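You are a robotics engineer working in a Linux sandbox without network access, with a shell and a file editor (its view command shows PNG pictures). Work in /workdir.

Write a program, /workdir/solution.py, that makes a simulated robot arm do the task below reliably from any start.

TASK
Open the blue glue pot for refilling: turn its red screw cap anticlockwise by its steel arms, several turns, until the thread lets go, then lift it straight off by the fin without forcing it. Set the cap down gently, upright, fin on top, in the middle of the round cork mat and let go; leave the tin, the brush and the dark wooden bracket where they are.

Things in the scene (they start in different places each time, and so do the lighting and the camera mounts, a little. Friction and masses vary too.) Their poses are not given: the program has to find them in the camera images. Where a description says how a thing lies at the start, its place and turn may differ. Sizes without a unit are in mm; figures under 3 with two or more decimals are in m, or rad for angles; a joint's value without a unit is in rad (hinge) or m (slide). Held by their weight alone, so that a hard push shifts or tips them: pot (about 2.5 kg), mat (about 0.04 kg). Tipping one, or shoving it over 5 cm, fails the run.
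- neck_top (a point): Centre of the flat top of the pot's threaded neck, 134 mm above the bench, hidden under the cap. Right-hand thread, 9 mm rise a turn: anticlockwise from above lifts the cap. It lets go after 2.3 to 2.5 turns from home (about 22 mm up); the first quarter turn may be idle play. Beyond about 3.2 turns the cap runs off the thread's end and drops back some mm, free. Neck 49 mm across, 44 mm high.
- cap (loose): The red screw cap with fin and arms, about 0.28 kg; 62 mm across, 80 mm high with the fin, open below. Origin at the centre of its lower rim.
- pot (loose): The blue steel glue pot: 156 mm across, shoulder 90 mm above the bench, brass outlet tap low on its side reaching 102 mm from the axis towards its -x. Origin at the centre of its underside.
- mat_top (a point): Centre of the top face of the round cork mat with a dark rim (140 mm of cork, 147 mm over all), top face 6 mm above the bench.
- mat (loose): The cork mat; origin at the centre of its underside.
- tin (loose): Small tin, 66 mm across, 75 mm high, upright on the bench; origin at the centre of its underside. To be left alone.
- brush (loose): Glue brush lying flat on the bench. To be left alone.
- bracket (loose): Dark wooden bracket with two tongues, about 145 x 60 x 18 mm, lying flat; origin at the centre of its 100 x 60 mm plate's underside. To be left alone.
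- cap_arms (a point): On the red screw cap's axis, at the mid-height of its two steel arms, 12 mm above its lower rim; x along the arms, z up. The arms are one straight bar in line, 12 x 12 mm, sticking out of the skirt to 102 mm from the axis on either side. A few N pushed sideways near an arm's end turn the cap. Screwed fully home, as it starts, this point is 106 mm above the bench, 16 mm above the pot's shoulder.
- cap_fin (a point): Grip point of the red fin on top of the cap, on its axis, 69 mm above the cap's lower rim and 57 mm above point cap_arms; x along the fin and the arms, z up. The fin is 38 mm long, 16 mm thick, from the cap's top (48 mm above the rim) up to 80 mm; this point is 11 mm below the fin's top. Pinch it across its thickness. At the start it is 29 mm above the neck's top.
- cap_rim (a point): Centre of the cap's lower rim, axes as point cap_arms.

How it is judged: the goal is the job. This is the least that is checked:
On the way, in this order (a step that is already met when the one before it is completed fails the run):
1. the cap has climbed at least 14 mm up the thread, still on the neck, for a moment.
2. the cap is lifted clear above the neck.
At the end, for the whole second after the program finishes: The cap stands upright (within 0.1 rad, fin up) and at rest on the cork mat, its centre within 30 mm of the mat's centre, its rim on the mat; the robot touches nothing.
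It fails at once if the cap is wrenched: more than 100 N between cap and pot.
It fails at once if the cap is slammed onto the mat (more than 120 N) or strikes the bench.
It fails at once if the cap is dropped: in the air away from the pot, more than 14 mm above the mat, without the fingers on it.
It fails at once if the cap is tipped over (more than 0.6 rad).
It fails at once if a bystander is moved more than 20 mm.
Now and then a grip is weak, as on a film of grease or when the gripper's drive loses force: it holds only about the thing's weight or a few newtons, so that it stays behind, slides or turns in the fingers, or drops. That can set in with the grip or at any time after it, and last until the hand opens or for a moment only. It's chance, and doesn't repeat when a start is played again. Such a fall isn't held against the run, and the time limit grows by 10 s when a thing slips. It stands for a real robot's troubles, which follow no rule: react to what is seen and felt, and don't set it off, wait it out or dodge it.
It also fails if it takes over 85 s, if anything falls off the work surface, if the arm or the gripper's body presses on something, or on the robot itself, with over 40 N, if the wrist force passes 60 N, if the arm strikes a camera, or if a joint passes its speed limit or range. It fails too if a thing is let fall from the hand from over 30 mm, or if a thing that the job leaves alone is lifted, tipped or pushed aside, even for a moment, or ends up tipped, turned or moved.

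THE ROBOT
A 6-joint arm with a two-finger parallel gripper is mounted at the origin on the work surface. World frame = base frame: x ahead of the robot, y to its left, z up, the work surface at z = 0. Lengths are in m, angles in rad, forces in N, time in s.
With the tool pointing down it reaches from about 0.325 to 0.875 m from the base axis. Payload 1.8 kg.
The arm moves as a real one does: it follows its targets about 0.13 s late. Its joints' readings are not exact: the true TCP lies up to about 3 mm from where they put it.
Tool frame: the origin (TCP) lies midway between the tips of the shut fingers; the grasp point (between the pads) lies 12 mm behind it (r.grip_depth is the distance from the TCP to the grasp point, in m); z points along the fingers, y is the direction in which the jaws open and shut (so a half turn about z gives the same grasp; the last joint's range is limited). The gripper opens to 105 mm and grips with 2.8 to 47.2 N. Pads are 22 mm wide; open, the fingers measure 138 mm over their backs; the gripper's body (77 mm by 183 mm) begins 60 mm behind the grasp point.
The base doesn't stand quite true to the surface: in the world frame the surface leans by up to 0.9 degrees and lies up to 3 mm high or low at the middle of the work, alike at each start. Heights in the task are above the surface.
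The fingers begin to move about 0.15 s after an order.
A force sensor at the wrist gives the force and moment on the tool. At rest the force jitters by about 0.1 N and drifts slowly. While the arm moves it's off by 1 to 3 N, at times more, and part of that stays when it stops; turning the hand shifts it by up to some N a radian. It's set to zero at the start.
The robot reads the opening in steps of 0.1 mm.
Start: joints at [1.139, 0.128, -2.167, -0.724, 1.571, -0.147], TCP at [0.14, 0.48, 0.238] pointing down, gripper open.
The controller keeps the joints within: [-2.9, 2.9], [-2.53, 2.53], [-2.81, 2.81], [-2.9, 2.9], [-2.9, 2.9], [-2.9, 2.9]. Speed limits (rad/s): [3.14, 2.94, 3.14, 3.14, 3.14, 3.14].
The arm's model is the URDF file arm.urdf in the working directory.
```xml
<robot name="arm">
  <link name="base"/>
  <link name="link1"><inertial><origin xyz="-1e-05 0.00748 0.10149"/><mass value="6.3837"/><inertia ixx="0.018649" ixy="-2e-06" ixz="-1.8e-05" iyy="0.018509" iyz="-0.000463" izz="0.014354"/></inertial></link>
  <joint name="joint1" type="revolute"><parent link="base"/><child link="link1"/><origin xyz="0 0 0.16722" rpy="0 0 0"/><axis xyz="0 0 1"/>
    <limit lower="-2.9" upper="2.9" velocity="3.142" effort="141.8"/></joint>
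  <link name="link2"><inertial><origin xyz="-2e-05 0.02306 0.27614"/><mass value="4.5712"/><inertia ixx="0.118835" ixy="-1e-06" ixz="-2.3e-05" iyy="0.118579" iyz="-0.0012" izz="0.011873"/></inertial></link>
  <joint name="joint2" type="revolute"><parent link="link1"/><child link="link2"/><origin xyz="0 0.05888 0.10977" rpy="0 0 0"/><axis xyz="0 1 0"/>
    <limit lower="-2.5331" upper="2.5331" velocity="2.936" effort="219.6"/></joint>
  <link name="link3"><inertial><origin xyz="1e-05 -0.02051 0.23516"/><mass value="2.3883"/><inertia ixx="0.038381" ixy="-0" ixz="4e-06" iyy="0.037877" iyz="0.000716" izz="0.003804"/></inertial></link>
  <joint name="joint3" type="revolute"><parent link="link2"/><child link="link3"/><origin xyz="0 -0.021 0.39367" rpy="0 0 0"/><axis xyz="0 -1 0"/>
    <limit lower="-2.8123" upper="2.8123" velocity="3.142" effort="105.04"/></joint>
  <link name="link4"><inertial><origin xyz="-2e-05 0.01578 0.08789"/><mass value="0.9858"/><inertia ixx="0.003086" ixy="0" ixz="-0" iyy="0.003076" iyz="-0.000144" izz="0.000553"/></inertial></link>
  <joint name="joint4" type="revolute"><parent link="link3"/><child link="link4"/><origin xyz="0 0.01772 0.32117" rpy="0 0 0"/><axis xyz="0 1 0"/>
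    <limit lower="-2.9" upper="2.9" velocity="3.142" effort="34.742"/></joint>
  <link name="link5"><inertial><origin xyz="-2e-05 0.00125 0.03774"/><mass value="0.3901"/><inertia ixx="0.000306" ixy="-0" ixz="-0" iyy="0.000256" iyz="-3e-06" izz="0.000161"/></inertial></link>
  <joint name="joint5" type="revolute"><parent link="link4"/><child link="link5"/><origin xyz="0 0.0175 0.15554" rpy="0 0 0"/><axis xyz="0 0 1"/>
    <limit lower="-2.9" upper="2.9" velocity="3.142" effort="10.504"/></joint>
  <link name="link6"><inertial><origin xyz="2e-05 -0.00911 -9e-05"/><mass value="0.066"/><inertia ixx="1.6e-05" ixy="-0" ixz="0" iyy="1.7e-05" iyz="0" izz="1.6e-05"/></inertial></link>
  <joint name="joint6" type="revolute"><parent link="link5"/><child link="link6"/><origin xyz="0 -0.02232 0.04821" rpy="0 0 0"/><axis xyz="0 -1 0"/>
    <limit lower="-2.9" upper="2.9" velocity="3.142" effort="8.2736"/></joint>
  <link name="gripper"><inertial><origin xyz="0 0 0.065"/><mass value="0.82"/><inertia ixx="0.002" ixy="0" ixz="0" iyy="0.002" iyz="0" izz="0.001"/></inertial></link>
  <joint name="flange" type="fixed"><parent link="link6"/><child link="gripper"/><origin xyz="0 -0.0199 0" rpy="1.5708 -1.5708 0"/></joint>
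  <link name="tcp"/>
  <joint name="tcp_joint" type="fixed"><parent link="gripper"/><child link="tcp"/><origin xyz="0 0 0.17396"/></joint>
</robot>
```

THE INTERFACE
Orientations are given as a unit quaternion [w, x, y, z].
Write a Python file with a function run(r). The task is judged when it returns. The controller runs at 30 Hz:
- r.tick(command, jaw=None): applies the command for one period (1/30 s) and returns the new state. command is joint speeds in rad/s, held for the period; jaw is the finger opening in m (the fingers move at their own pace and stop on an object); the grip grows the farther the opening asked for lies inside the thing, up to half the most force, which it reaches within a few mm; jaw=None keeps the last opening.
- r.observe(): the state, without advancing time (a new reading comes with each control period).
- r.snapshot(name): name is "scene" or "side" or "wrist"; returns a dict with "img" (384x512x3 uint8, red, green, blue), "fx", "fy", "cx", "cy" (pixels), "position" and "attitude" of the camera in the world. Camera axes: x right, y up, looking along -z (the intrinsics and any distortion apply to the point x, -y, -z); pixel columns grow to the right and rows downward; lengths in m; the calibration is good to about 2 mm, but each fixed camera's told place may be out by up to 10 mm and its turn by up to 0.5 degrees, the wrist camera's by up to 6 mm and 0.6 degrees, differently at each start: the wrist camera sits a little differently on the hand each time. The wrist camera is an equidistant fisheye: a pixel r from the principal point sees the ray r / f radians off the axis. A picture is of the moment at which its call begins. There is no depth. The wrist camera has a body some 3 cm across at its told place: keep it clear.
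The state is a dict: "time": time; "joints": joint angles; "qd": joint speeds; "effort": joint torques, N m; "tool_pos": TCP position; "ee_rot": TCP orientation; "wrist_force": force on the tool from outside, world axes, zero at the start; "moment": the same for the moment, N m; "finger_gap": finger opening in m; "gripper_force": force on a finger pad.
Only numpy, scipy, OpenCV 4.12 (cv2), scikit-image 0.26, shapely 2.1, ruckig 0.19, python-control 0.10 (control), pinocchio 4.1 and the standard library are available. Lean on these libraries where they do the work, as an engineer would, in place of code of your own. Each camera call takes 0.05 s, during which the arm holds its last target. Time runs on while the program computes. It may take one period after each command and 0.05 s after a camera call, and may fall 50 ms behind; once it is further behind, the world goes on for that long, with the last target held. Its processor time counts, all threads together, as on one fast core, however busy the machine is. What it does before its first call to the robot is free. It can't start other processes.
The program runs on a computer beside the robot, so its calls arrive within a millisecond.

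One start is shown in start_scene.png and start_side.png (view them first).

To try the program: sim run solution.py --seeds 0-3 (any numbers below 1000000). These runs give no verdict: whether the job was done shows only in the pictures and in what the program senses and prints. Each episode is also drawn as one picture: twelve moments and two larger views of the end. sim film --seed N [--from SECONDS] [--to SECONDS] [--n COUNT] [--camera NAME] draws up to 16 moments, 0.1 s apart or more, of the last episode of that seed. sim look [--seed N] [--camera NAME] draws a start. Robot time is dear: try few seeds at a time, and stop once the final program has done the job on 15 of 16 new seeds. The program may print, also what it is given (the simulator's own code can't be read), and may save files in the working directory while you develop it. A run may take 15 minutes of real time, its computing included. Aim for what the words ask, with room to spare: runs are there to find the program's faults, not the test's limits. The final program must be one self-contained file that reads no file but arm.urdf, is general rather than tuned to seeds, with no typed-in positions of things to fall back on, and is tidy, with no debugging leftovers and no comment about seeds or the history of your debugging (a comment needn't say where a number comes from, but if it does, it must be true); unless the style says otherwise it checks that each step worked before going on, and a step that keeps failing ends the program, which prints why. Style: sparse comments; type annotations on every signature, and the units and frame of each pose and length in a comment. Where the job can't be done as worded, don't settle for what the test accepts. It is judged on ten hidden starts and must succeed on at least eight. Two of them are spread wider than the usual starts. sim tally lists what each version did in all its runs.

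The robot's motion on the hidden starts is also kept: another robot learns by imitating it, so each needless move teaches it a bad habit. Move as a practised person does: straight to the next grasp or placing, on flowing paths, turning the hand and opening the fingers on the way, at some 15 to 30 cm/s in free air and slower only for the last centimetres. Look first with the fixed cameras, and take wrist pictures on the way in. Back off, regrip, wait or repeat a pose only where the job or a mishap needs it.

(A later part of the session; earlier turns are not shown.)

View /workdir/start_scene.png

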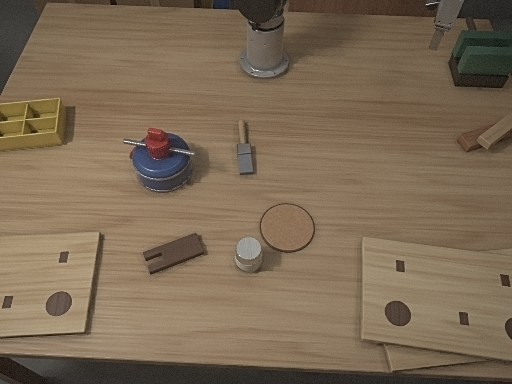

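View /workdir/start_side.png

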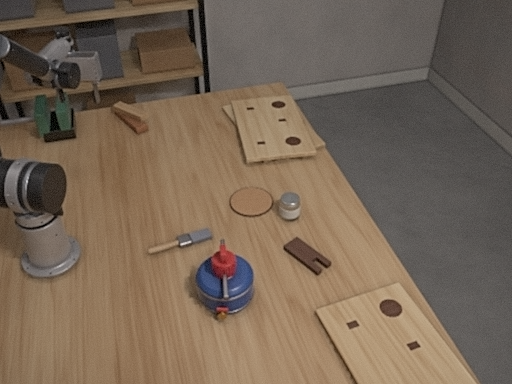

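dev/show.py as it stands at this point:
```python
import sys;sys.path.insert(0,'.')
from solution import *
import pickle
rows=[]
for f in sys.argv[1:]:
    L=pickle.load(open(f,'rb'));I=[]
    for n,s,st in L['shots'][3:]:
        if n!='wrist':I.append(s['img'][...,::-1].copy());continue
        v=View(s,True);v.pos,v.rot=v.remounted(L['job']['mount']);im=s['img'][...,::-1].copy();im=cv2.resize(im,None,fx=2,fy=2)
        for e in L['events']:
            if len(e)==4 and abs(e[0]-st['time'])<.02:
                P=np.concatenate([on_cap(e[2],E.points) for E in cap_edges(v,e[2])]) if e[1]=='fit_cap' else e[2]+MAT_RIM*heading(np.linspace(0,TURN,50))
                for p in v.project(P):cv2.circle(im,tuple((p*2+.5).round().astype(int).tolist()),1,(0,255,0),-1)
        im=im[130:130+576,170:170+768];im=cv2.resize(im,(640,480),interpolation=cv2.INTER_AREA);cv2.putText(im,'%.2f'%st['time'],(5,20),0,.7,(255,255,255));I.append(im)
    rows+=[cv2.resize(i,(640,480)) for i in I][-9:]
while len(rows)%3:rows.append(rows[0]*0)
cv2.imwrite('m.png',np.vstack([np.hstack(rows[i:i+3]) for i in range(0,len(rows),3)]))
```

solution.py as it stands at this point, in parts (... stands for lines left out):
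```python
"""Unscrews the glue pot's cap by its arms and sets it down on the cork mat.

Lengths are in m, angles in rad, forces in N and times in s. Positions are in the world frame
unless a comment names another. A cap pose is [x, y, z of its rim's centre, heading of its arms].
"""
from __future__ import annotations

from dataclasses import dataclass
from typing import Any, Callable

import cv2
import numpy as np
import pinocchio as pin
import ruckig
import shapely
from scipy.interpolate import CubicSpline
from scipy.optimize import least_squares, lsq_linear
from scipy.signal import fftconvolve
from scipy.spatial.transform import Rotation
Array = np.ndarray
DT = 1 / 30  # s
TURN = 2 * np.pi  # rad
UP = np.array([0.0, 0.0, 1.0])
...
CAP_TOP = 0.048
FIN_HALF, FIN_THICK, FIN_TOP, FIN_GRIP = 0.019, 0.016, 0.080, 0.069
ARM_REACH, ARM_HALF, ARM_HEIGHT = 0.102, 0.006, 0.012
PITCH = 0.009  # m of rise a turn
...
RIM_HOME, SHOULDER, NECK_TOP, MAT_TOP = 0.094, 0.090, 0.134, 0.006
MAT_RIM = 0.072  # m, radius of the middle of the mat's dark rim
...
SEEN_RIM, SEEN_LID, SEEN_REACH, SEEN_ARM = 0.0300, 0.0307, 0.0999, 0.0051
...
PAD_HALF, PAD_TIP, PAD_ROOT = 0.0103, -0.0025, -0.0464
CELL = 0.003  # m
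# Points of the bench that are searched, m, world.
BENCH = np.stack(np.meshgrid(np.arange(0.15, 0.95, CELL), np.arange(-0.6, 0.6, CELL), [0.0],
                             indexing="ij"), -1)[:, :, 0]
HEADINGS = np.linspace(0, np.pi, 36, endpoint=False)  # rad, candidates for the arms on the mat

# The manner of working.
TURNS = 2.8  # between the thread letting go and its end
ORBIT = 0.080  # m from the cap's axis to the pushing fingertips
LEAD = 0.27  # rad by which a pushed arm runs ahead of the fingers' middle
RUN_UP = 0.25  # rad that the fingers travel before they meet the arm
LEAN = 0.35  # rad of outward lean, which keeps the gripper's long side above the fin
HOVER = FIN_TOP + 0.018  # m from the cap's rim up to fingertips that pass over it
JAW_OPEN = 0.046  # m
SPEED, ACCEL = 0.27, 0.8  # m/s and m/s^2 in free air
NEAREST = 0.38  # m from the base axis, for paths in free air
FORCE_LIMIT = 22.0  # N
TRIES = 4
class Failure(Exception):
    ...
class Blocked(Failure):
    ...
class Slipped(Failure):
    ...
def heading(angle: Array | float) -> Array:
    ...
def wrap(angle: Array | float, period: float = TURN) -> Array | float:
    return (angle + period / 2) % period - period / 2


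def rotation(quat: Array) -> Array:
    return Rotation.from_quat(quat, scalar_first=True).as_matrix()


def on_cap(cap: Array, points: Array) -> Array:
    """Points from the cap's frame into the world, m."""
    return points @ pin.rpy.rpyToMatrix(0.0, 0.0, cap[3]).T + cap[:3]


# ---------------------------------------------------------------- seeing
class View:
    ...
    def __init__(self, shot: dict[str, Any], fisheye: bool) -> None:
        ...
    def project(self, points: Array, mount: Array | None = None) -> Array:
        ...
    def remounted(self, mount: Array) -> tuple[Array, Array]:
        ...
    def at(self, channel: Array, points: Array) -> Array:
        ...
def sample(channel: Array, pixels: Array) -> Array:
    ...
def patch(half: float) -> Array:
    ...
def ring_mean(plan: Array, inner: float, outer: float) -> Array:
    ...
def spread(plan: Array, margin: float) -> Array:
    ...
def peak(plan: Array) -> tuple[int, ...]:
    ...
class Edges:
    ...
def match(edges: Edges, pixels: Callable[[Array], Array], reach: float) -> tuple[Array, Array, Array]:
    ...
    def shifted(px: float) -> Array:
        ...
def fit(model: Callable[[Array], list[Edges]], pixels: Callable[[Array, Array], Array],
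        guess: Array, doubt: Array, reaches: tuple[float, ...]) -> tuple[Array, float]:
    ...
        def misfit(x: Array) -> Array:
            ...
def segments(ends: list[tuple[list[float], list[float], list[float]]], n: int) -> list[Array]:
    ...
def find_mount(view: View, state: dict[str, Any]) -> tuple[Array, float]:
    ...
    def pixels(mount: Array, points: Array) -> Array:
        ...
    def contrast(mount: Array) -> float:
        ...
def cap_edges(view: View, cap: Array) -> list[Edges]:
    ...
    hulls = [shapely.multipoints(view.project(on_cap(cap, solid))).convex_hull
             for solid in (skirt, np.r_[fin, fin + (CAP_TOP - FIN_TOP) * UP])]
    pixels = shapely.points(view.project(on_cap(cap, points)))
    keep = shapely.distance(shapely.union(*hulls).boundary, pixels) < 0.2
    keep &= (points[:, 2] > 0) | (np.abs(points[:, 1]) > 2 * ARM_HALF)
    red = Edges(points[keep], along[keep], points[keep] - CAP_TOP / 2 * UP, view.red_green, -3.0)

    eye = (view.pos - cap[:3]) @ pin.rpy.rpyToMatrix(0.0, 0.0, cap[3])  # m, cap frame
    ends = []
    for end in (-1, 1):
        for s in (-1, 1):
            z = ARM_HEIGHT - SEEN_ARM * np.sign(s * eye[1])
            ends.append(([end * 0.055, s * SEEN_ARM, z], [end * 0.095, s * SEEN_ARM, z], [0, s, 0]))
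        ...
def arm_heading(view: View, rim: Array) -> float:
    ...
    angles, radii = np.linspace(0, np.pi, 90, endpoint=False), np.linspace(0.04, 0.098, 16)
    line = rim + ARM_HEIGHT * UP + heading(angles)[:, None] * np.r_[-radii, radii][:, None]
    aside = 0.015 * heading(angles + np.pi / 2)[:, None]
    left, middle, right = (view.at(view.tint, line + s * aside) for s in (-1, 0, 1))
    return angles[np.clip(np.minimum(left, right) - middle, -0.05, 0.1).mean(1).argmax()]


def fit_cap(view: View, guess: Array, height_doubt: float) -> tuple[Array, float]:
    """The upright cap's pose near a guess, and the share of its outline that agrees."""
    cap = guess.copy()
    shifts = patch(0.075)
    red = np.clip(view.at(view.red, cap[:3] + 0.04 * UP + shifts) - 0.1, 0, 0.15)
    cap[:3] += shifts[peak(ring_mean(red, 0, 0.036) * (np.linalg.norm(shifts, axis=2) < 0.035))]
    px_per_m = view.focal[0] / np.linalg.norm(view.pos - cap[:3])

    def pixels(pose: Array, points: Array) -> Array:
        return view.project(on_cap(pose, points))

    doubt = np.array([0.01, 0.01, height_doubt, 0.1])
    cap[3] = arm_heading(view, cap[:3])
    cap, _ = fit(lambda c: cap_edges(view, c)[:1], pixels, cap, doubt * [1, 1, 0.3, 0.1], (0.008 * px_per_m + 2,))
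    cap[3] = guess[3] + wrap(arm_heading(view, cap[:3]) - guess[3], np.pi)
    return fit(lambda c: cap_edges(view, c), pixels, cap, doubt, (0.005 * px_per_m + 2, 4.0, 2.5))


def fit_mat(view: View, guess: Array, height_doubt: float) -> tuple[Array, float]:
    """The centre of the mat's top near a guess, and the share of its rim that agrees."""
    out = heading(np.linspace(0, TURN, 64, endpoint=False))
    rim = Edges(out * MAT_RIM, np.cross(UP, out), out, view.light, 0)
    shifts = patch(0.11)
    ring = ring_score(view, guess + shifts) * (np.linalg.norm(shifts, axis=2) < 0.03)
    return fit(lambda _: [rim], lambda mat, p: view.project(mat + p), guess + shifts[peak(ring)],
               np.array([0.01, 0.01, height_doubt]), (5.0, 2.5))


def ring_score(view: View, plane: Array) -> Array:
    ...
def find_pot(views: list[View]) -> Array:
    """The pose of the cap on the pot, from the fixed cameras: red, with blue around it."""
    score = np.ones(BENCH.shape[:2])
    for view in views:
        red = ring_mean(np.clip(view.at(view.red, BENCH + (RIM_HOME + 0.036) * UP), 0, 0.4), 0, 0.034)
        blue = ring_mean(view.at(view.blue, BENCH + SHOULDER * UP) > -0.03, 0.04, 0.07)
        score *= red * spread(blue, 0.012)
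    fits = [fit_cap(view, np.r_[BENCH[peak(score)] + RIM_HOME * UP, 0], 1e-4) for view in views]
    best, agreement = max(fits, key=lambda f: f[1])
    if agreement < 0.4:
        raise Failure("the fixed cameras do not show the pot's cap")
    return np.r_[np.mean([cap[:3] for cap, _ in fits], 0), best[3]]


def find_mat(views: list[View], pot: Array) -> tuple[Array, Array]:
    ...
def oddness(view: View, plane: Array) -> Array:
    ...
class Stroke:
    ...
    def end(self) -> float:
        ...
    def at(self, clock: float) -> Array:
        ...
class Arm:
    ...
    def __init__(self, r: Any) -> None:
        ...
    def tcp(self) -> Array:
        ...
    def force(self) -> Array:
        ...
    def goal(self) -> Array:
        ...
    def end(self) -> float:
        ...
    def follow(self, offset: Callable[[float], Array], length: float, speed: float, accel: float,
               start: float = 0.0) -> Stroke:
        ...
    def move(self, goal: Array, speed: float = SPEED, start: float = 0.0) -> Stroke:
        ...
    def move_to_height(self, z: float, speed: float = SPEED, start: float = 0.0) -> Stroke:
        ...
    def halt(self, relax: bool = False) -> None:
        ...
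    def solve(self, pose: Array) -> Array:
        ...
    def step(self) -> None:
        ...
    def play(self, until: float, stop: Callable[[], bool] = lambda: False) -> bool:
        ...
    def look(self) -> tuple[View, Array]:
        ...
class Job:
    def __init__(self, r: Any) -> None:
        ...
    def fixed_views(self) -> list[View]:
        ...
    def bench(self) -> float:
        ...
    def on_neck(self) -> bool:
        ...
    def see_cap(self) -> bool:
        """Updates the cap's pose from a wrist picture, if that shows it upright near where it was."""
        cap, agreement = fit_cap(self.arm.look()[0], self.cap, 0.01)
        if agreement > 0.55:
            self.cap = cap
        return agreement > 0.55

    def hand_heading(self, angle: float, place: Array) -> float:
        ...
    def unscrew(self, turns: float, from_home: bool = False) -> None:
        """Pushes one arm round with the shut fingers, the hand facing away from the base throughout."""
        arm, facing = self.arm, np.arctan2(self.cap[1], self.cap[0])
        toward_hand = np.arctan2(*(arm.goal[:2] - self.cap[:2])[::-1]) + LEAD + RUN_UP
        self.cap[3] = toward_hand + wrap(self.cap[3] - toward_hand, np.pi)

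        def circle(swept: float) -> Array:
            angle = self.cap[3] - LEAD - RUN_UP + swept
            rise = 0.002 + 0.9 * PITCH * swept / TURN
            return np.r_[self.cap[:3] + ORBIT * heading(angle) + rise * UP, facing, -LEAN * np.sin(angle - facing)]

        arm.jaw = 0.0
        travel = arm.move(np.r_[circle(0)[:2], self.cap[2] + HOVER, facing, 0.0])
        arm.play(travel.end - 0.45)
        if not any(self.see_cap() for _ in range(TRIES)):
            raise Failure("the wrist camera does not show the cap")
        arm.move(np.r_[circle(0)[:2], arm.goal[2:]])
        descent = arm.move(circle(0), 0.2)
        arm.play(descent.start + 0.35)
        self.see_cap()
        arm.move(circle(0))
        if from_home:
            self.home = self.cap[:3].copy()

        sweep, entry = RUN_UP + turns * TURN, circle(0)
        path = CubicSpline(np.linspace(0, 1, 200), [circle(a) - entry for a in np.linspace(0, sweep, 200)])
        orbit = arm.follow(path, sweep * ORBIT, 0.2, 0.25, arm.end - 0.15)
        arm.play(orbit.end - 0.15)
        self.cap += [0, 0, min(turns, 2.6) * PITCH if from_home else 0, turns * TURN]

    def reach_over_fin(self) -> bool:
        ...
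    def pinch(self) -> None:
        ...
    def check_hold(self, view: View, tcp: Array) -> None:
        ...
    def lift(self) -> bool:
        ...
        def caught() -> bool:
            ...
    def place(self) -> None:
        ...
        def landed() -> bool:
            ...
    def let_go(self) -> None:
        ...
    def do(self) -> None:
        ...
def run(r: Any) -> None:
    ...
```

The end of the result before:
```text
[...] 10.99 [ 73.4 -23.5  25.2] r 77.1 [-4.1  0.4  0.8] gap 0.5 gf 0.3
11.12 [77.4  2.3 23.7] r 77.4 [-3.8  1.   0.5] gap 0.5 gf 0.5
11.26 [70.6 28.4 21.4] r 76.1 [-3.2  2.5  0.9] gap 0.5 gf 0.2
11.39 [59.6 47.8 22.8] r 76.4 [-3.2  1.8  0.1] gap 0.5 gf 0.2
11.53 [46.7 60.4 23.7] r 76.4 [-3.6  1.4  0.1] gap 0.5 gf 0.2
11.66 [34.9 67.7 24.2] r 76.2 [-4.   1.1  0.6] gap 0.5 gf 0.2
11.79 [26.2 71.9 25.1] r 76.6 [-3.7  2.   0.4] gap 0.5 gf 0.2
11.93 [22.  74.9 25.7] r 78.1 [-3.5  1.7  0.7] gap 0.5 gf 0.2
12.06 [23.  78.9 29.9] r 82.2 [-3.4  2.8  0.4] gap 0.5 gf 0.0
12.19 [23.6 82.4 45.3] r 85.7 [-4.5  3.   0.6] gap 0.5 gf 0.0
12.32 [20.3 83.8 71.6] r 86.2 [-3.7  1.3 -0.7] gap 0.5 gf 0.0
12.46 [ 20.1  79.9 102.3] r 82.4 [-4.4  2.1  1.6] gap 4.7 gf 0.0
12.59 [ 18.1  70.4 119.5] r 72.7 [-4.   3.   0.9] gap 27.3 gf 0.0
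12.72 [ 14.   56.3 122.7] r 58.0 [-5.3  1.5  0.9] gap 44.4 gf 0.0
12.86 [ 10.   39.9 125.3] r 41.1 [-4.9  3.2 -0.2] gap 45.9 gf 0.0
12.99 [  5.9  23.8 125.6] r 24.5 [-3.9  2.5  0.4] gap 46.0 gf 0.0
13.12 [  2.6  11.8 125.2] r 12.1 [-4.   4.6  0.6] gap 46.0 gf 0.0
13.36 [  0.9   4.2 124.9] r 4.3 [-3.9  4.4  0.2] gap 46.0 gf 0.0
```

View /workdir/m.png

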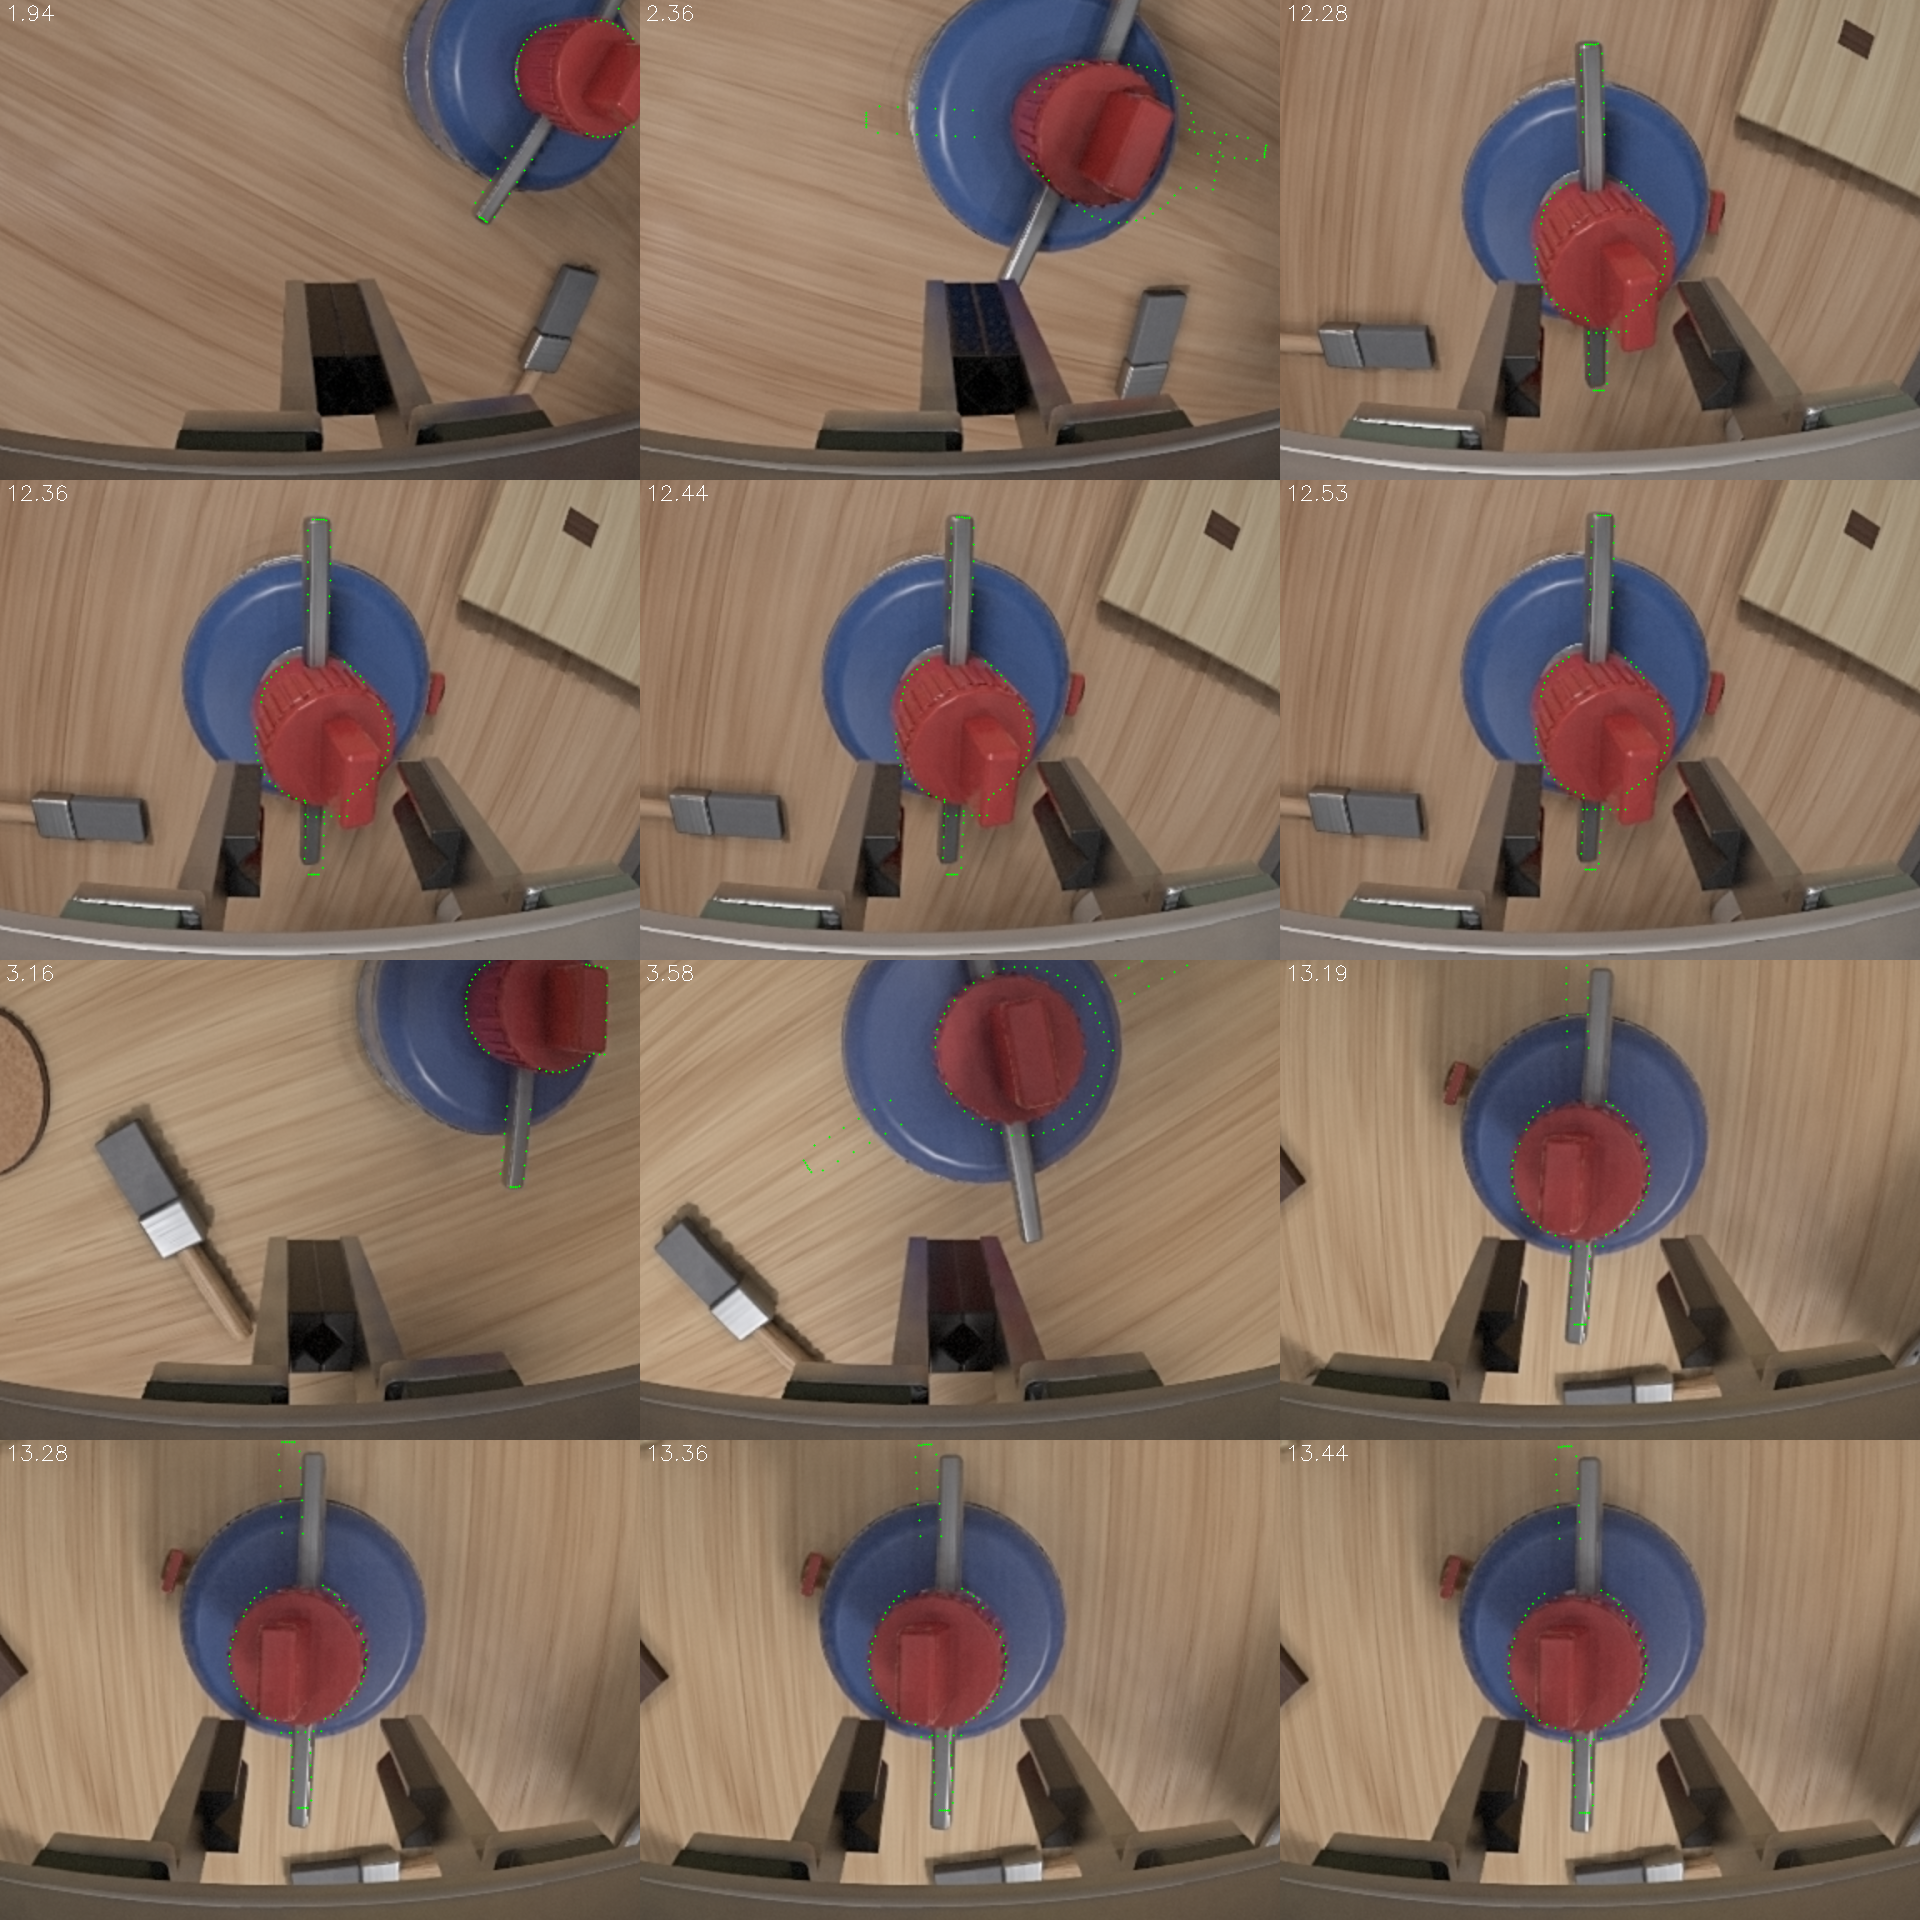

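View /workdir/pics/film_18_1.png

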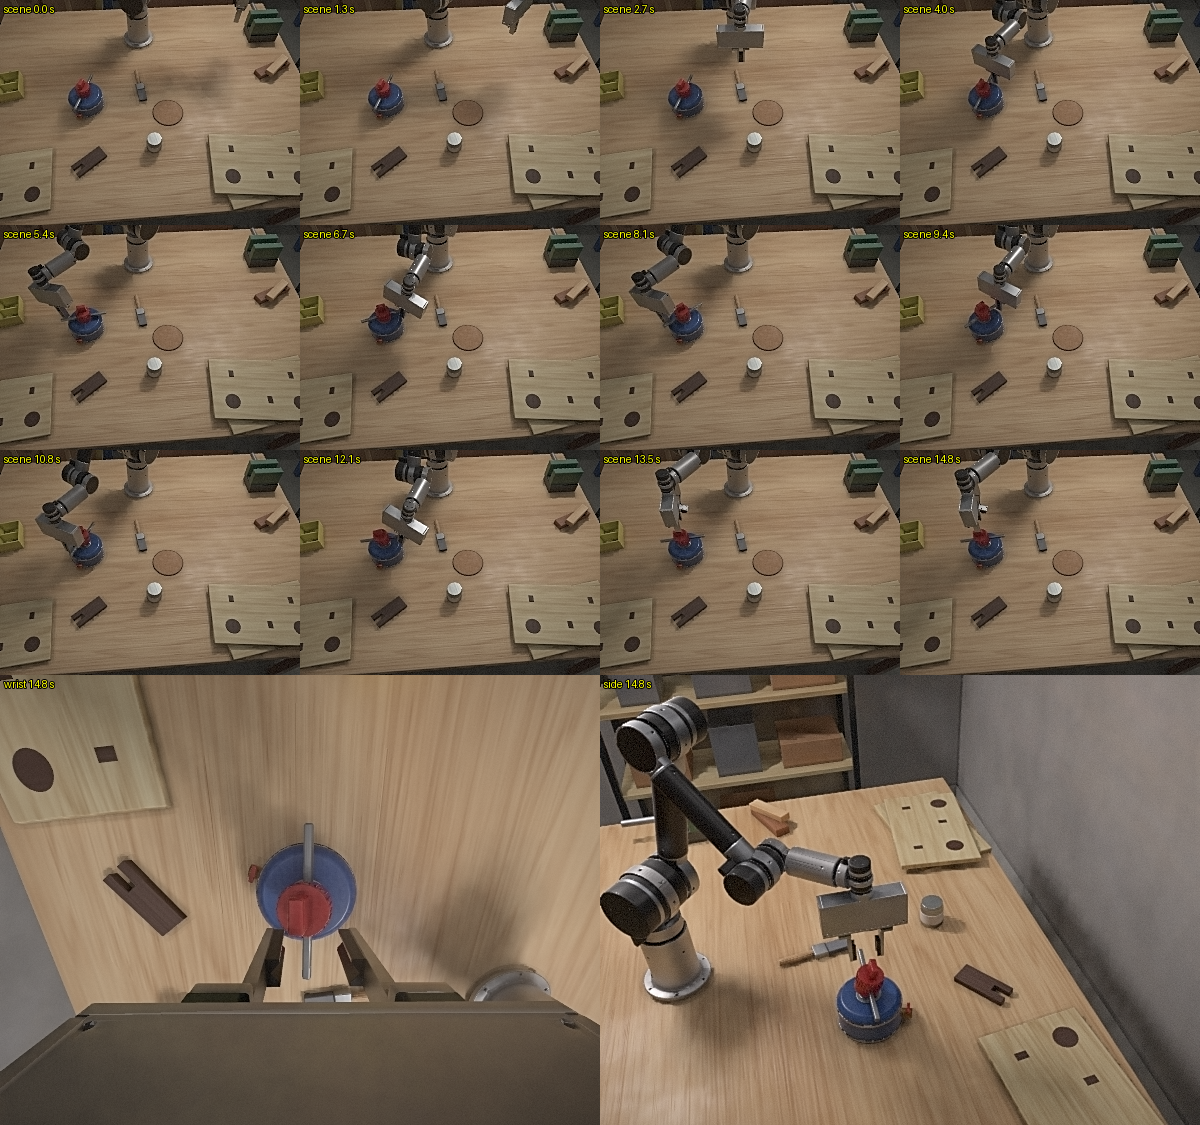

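```bash
cd /workdir; python3 - <<'E'
s=open('solution.py').read()
s=s.replace("A cap pose is [x, y, z of its rim's centre, heading of its arms].","A cap or hand pose is [x, y, z, heading, pitch, roll]: the rim's centre\nor the TCP, and turns about z, y and x in that order, which are zero when it stands upright facing x.")
s=s.replace('''def on_cap(''','''def attitude(pose: Array) -> Array:
    return pin.rpy.rpyToMatrix(pose[5], pose[4], pose[3])


def on_cap(''').replace("pin.rpy.rpyToMatrix(0.0, 0.0, cap[3])","attitude(cap)")
a=s.index("def fit_cap");b=s.index("def fit_mat")
s=s[:a]+'''def fit_cap(view: View, guess: Array, height_doubt: float, tilt_doubt: float) -> tuple[Array, float]:
    """The cap's pose near a guess that may be out by the doubts (m, rad), and the share of its outline that agrees."""
    cap = guess.copy()
    shifts = patch(0.075)
    red = np.clip(view.at(view.red, on_cap(cap, 0.04 * UP) + shifts) - 0.1, 0, 0.15)
    cap[:3] += shifts[peak(ring_mean(red, 0, 0.036) * (np.linalg.norm(shifts, axis=2) < 0.035))]
    px_per_m = view.focal[0] / np.linalg.norm(view.pos - cap[:3])

    def pixels(pose: Array, points: Array) -> Array:
        return view.project(on_cap(pose, points))

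    doubt = np.array([0.01, 0.01, height_doubt, 0.1, tilt_doubt, tilt_doubt])
    cap[3] = guess[3] + wrap(arm_heading(view, cap[:3]) - guess[3], np.pi)
    cap, _ = fit(lambda c: cap_edges(view, c)[:1], pixels, cap, doubt * [1, 1, 0.3, 0.1, 0.1, 0.1], (0.008 * px_per_m + 2,))
    cap[3] = guess[3] + wrap(arm_heading(view, cap[:3]) - guess[3], np.pi)
    return fit(lambda c: cap_edges(view, c), pixels, cap, doubt, (0.010 * px_per_m + 2, 0.005 * px_per_m + 2, 4.0, 2.5))


'''+s[b:]
s=s.replace("RIM_HOME * UP, 0], 1e-4)","RIM_HOME * UP, 0, 0, 0], 1e-4, 1e-3)").replace("0), best[3]]","0), best[3], 0, 0]")
open('solution.py','w').write(s)
E
cat > dev/t6.py <<'E'
import sys;sys.path.insert(0,'.')
from solution import *
import pickle,time
np.set_printoptions(precision=1,suppress=True,linewidth=200)
for f in sys.argv[1:]:
    L=pickle.load(open(f,'rb'));ev=[]
    for (n,s,st),e in zip(L['shots'][3:],[e for e in L['events'] if len(e)==4]):
        v=View(s,True);v.pos,v.rot=v.remounted(L['job']['mount']);h=L['job']['home']
        t=time.perf_counter();c,g=fit_cap(v,np.r_[h+(st['time']>5)*.023*UP,e[2][3],0,0],.01,.1);ev.append((e[0],'fit_cap',c,g))
        print(e[0],(c[:3]-h)*1e3,np.degrees(c[3:]),round(g,2),round(time.perf_counter()-t,3))
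    L['events']=ev;pickle.dump(L,open(f+'2','wb'))
E
export OMP_NUM_THREADS=1;python3 dev/t6.py data/r_224790993.pkl data/r_224791261.pkl; python3 dev/show.py data/r_224790993.pkl2 data/r_224791261.pkl2
```

View /workdir/m.png

```text
1.94 [ 0.2 -0.7 -1.4] [178.6   0.4   0.7] 0.8 0.043
2.36 [-0.5 -0.1  2.2] [1258.    -0.5    3.1] 0.79 0.045
12.28 [-2.8 -0.5 21.7] [1184.5   -7.2   12.6] 0.8 0.047
12.36 [-2.8 -0.5 21.8] [1184.9   -7.1   12.7] 0.83 0.048
12.44 [-2.7 -0.4 21.7] [1184.9   -7.2   12.6] 0.85 0.051
12.53 [-2.9 -0.2 21.9] [1184.8   -7.3   12.6] 0.83 0.052
3.16 [-0.2 -0.3 -2.2] [162.6   0.1   0. ] 0.75 0.047
3.58 [-0.1 -0.9  0.5] [1243.1    0.2    1.3] 0.79 0.052
13.19 [-2.4  0.2 21.3] [1170.5   -8.2   11.2] 0.89 0.048
13.28 [-2.8  0.1 21.5] [1170.6   -8.2   11.9] 0.86 0.05
13.36 [-2.7  0.2 21.4] [1170.5   -8.3   11.5] 0.88 0.052
13.44 [-2.7  0.  21.8] [1170.6   -8.1   11.6] 0.84 0.053
```

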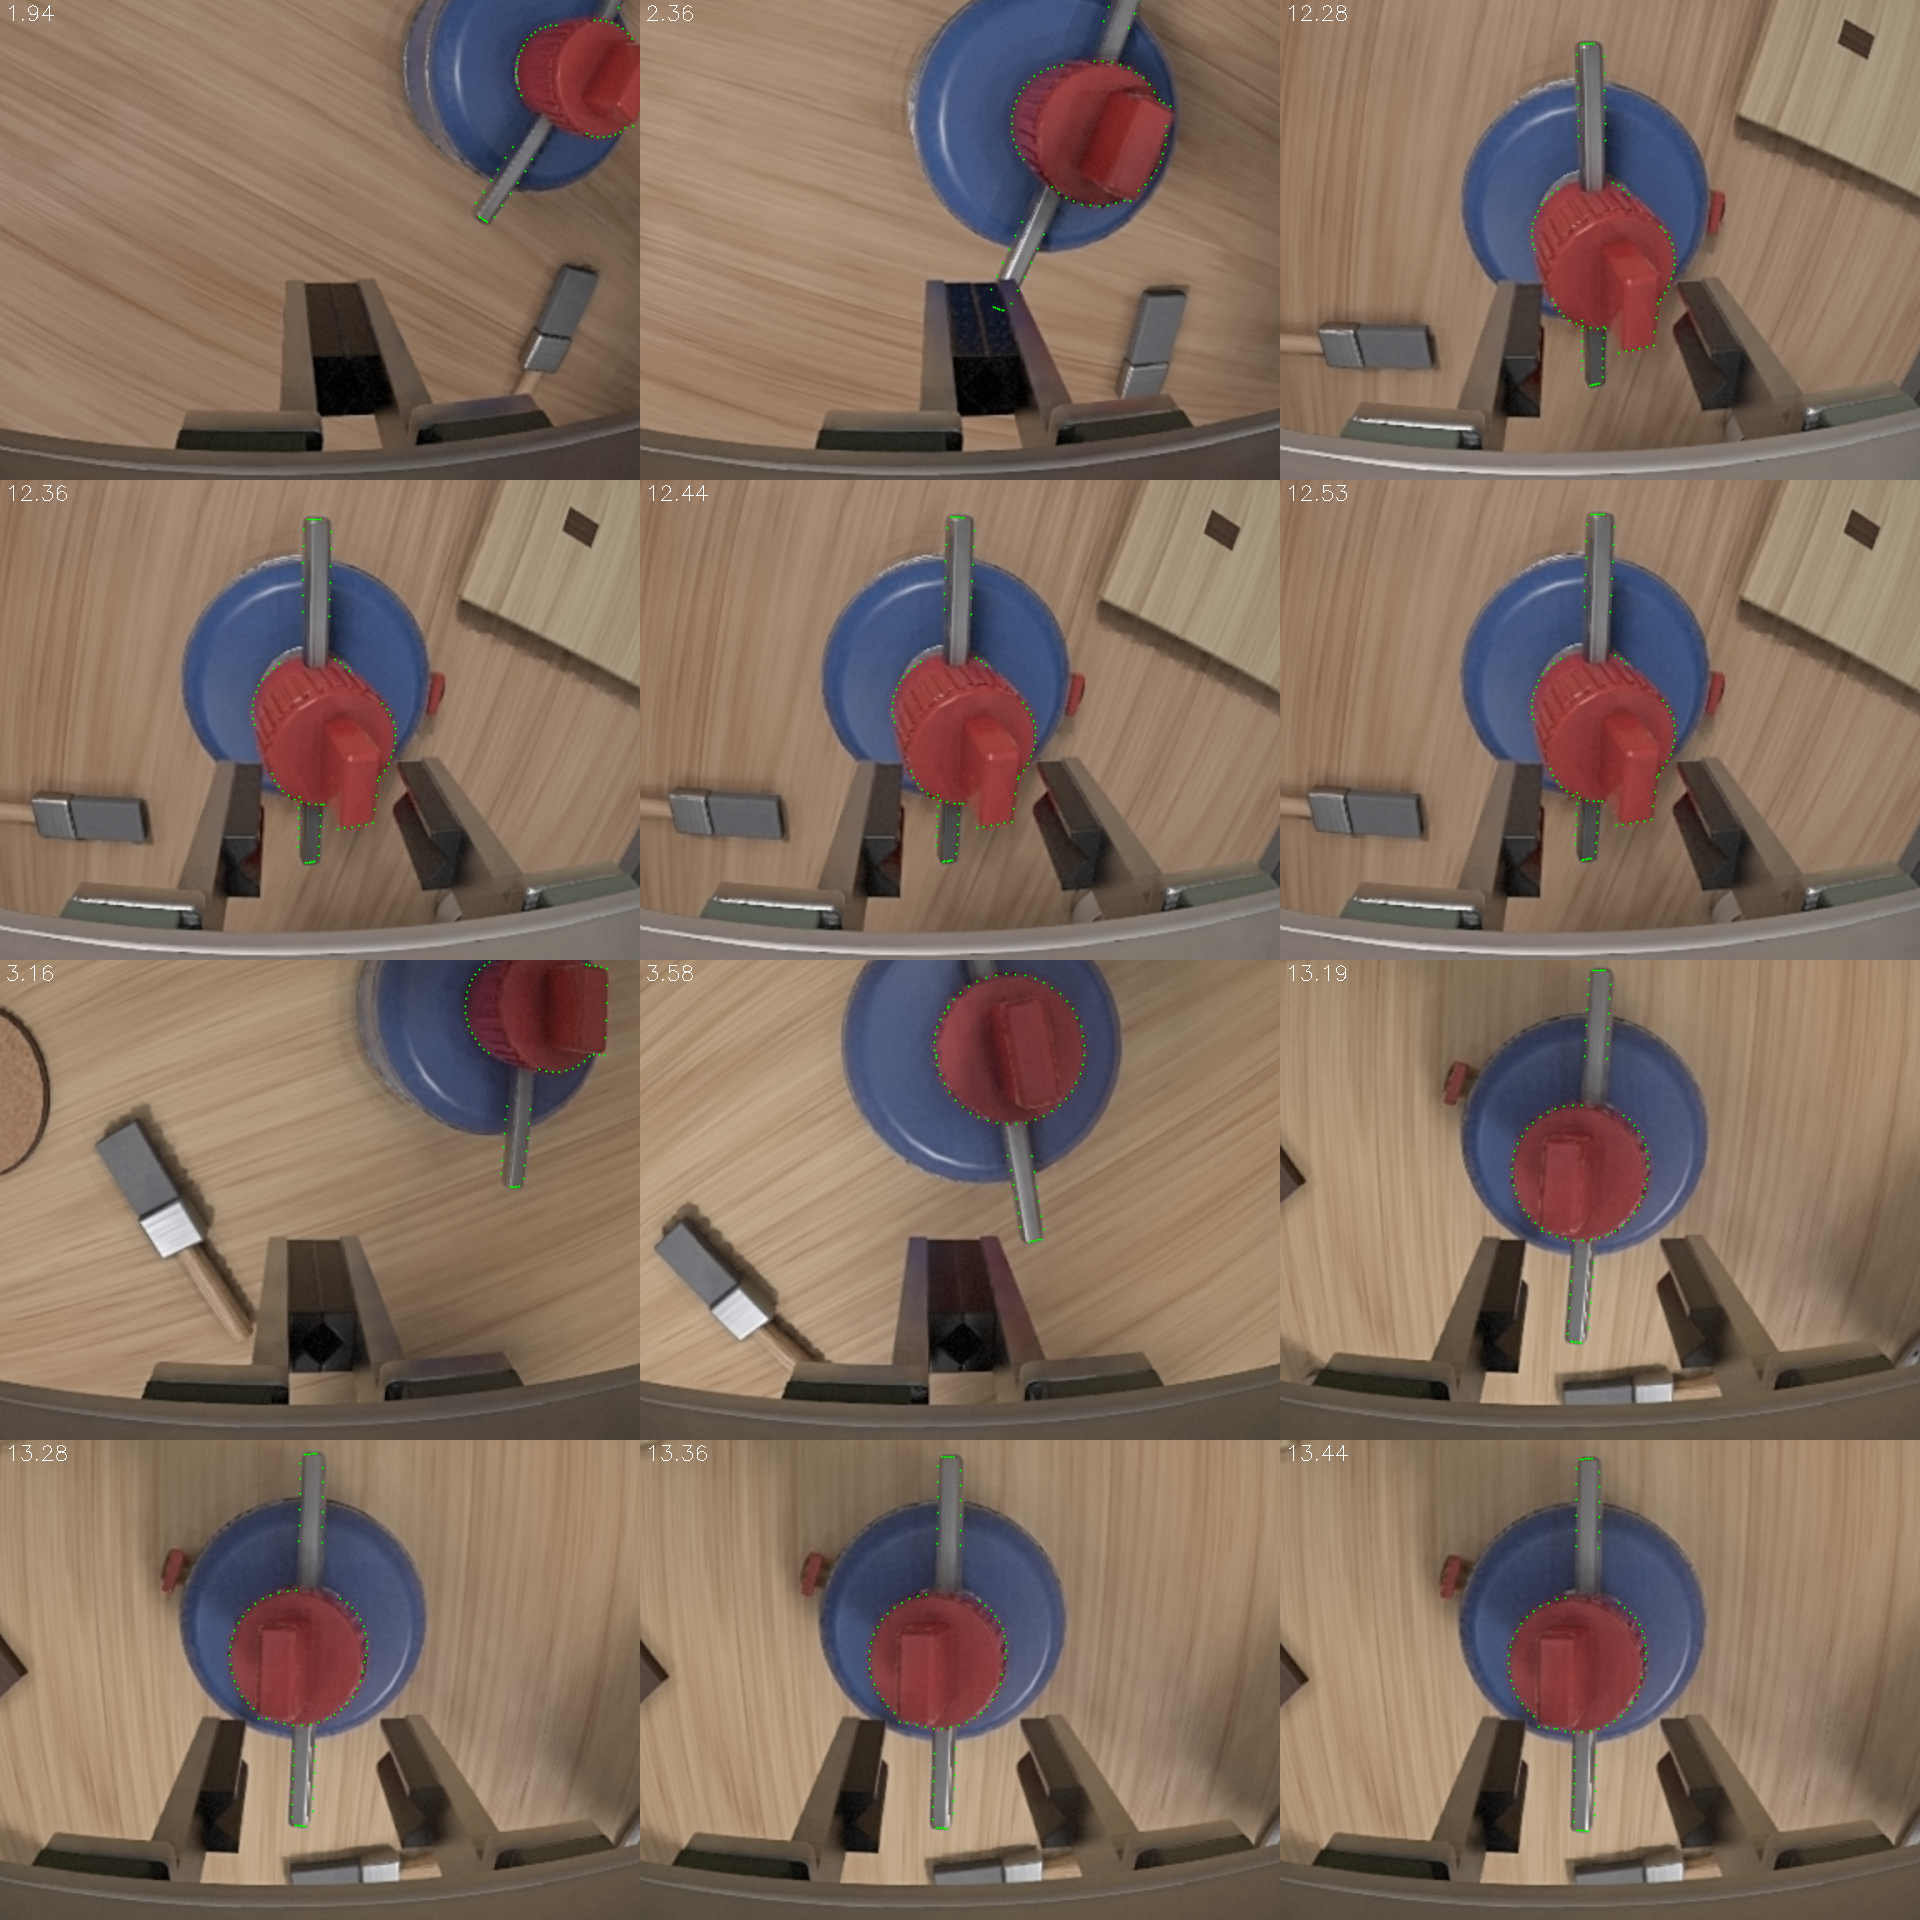

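```bash
cd /workdir; python3 - <<'E'
s=open('solution.py').read()
s=s.replace("fit_cap(self.arm.look()[0], self.cap, 0.01)","fit_cap(self.arm.look()[0], self.cap, 0.01, .001)")
s=s.replace("arm.play(orbit.end - 0.15)","""arm.play(orbit.start+3.5)
        while arm.clock<orbit.end:
            arm.play(arm.clock+.15);arm.look()
        raise Failure('study')""").replace("TURNS = 2.8","TURNS = 3.5").replace("0.9 * PITCH","0.75 * PITCH")
open('dev/study.py','w').write(s+open('dev/tail.py').read())
E
sim run dev/study.py --seeds 2,5,0 | grep -v drawn | tee out.txt; cat > dev/t7.py <<'E'
import sys;sys.path.insert(0,'.')
from solution import *
import pickle,time
np.set_printoptions(precision=1,suppress=True,linewidth=200)
for f in sys.argv[1:]:
    L=pickle.load(open(f,'rb'));h=L['job']['home'];print(f)
    a0=[e for e in L['events'] if len(e)==4][1][2][3];T=np.array([s[2]['time'] for s in L['states']]);P=np.array([s[2]['tool_pos'] for s in L['states']])-h
    ph=np.unwrap(np.arctan2(P[:,1],P[:,0]));k=np.argmax(P[:,2]<.01);ph+=TURN*np.round((a0-ph[k])/TURN)
    for n,s,st in L['shots'][5:]:
        v=View(s,True);v.pos,v.rot=v.remounted(L['job']['mount']);a=np.interp(st['time'],T,ph)+.27;tn=(a-a0)/TURN
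        c,g=max((fit_cap(v,np.r_[h+min(tn*.009,.022)*UP,a,p,q],.01,.1) for p,q in[(0,0),(-.12,.2),(.12,-.2)]),key=lambda x:x[1])
        if g>.55:print('%.2f'%tn,(c[:3]-h)*1e3,np.degrees(c[3:]-[a,0,0]),round(g,2),'tip',round((st['tool_pos']-h)[2]*1e3))
E
OMP_NUM_THREADS=1 python3 dev/t7.py $(grep -o 'data/r_.*pkl' out.txt)
```

```text
seed 2: ran (14.14 s, 0.11 s of it while the program computed)
  peaks (forces smoothed over 0.04 s; joint_speed as a share of its limit): {'wrist_N': 1.7, 'joint_speed': 0.32}
  printed:
    2.26 fit_cap guess [565.2  77.7  94. ] [209.   0.   0.] ->d [-10.   -9.2  -6.9] [-1.6 -0.   0. ] 0.77
    2.67 fit_cap guess [555.2  68.5  87.1] [207.4  -0.    0. ] ->d [-0.7  1.1  2. ] [ 0.2 -0.   0. ] 0.76
    12.79 end unscrew maxF 3.6 tcp [632.   82.1 116.2] gap 0.5 gf 0.2
    gave up: study
    data/r_224975138.pkl
seed 5: ran (14.97 s, 0.33 s of it while the program computed)
  peaks (forces smoothed over 0.04 s; joint_speed as a share of its limit): {'wrist_N': 1.86, 'joint_speed': 0.32}
  printed:
    3.08 fit_cap guess [587.6 -98.9  94. ] [98.6  0.   0. ] ->d [-0.8  0.5 -7.3] [ 0.6 -0.   0. ] 0.81
    3.5 fit_cap guess [586.8 -98.4  86.7] [99.2 -0.   0. ] ->d [-0.2  0.7  1.7] [-3.3  0.   0. ] 0.63
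    13.62 end unscrew maxF 5.9 tcp [ 573.2 -173.8  116.4] gap 0.5 gf 0.0
    gave up: study
    data/r_224939138.pkl
seed 0: ran (13.81 s, 0.11 s of it while the program computed)
  peaks (forces smoothed over 0.04 s; joint_speed as a share of its limit): {'wrist_N': 2.04, 'joint_speed': 0.32}
  printed:
    1.93 fit_cap guess [576.2 195.4  94. ] [176.7   0.    0. ] ->d [ 5.9  1.  -9. ] [1.6 0.  0. ] 0.8
    2.34 fit_cap guess [582.2 196.4  85. ] [178.3   0.    0. ] ->d [-0.2  0.6  1.9] [-0.2  0.   0. ] 0.75
    12.46 end unscrew maxF 6.7 tcp [657.1 171.5 113.1] gap 0.5 gf 0.1
    gave up: study
    data/r_224937290.pkl
3 run
data/r_224975138.pkl
1.19 [-10.1 -10.3   4.3] [3.4 1.  0. ] 0.78 tip 9
1.75 [-10.8  -9.8   7.6] [-10.2  -0.2  -1.2] 0.63 tip 7
1.84 [-11.3  -9.8   8. ] [-9.2 -0.  -1.6] 0.72 tip 9
1.92 [-11.8  -9.7   7.9] [-8.   0.1 -1.2] 0.58 tip 9
2.07 [-10.6 -11.4  13.4] [ 3.6  1.4 -0.8] 0.64 tip 10
2.15 [-10.4 -11.2  13.9] [ 3.5  1.  -0.7] 0.73 tip 16
2.22 [-10.4  -8.5  12.8] [5.4 0.1 0.5] 0.72 tip 15
2.79 [-13.3 -11.6  13.5] [-10.1  -7.8  12.5] 0.66 tip 15
2.87 [-12.7 -11.7  14.8] [-9.9 -7.  13.3] 0.71 tip 16
2.95 [-11.6 -14.4  15.6] [-6.8 -7.1 16.6] 0.6 tip 16
3.10 [-11.3 -12.6  17.5] [  5.4 -12.3  -2.8] 0.73 tip 21
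3.18 [-10.4 -10.8  16.2] [  2.7 -12.7  -0.7] 0.63 tip 22
3.25 [-11.  -10.1  16.7] [  5.8 -10.9  -3.6] 0.64 tip 22
data/r_224939138.pkl
1.20 [-1.9  0.8  3.3] [-0.7 -0.5 -1. ] 0.64 tip 6
1.28 [-0.6 -1.8  5.3] [2.  0.2 1.8] 0.59 tip 5
1.38 [-0.2 -0.5  7.4] [ 3.3  0.5 -0. ] 0.78 tip 12
1.47 [0.2 0.3 8.2] [-2.9  1.2 -0.3] 0.75 tip 12
2.07 [-1.6  0.2 10.8] [-0.4 -0.4 -2.6] 0.72 tip 12
2.15 [-1.6  0.2 10.8] [ 0.1  0.2 -2.3] 0.65 tip 13
2.32 [-0.7 -0.6 16.6] [ 4.7  1.6 -2.2] 0.67 tip 14
2.41 [-0.2 -0.4 17. ] [ 1.1  1.  -0.5] 0.76 tip 19
2.50 [-0.   2.6 16.5] [-1.1  1.   0.6] 0.73 tip 19
3.02 [ 0.5 -0.7 17.5] [ -1.5   7.6 -14.8] 0.7 tip 18
3.10 [ 0.9 -2.6 14.6] [-10.7  13.5   3. ] 0.68 tip 19
3.18 [ 0.5 -0.7 16.2] [-41.4  13.5   4.4] 0.76 tip 20
3.27 [ 0.8 -0.5 15.6] [-72.5  12.3   1.7] 0.6 tip 20
3.36 [ 0.5 -1.9 17.5] [ 76.3 -12.1  -1.9] 0.65 tip 25
3.43 [-0.1 -0.5 16.3] [ 51.1 -12.2  -2.5] 0.69 tip 25
3.47 [ 0.6 -2.1 17.9] [ 32.6 -16.9  -1.6] 0.67 tip 24
3.50 [-0.1 -0.5 16.6] [ 25.9 -12.7  -2.1] 0.58 tip 22
data/r_224937290.pkl
1.21 [ 6.2 -0.4  4.6] [-0.2  0.9 -0.1] 0.71 tip 7
1.31 [ 6.2 -0.7  6. ] [-6.6  1.1 -0.9] 0.8 tip 9
1.39 [5.6 0.5 5.6] [-5.3  1.4 -0.4] 0.68 tip 9
1.89 [6.5 0.3 8.1] [ 4.9 -0.1 -2.8] 0.76 tip 8
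1.97 [ 7.4 -0.5  8.1] [ 2.8 -0.2 -2.2] 0.7 tip 9
2.06 [ 6.   0.6 12.2] [-2.1 -2.1  0.8] 0.57 tip 9
2.15 [ 5.6  1.4 10.9] [ 0.8 -0.6 -1.7] 0.63 tip 9
2.25 [ 7.4  1.4 14.1] [-3.3  0.3 -0.7] 0.74 tip 16
2.34 [ 6.3  2.6 14.5] [-8.7  0.5 -0.5] 0.77 tip 15
2.83 [ 4.1 -1.  13.7] [ 4.6 -7.7 12. ] 0.63 tip 13
2.92 [ 4.5 -1.1 14.5] [ 3.2 -7.3 12.7] 0.71 tip 15
3.01 [ 5.4  0.1 15.8] [ 2.9 -6.2 13.4] 0.57 tip 16
3.10 [ 3.9 -1.4 16.1] [  0.8 -12.5  -2. ] 0.58 tip 18
3.19 [ 4.9 -2.2 16.9] [  1.9 -12.8  -3.7] 0.73 tip 19
3.29 [ 5.8 -1.6 17.7] [ -5.4 -12.3  -2.9] 0.74 tip 22
3.37 [ 7.5  0.8 18.1] [ -8.6 -14.6  -0.2] 0.69 tip 22
```

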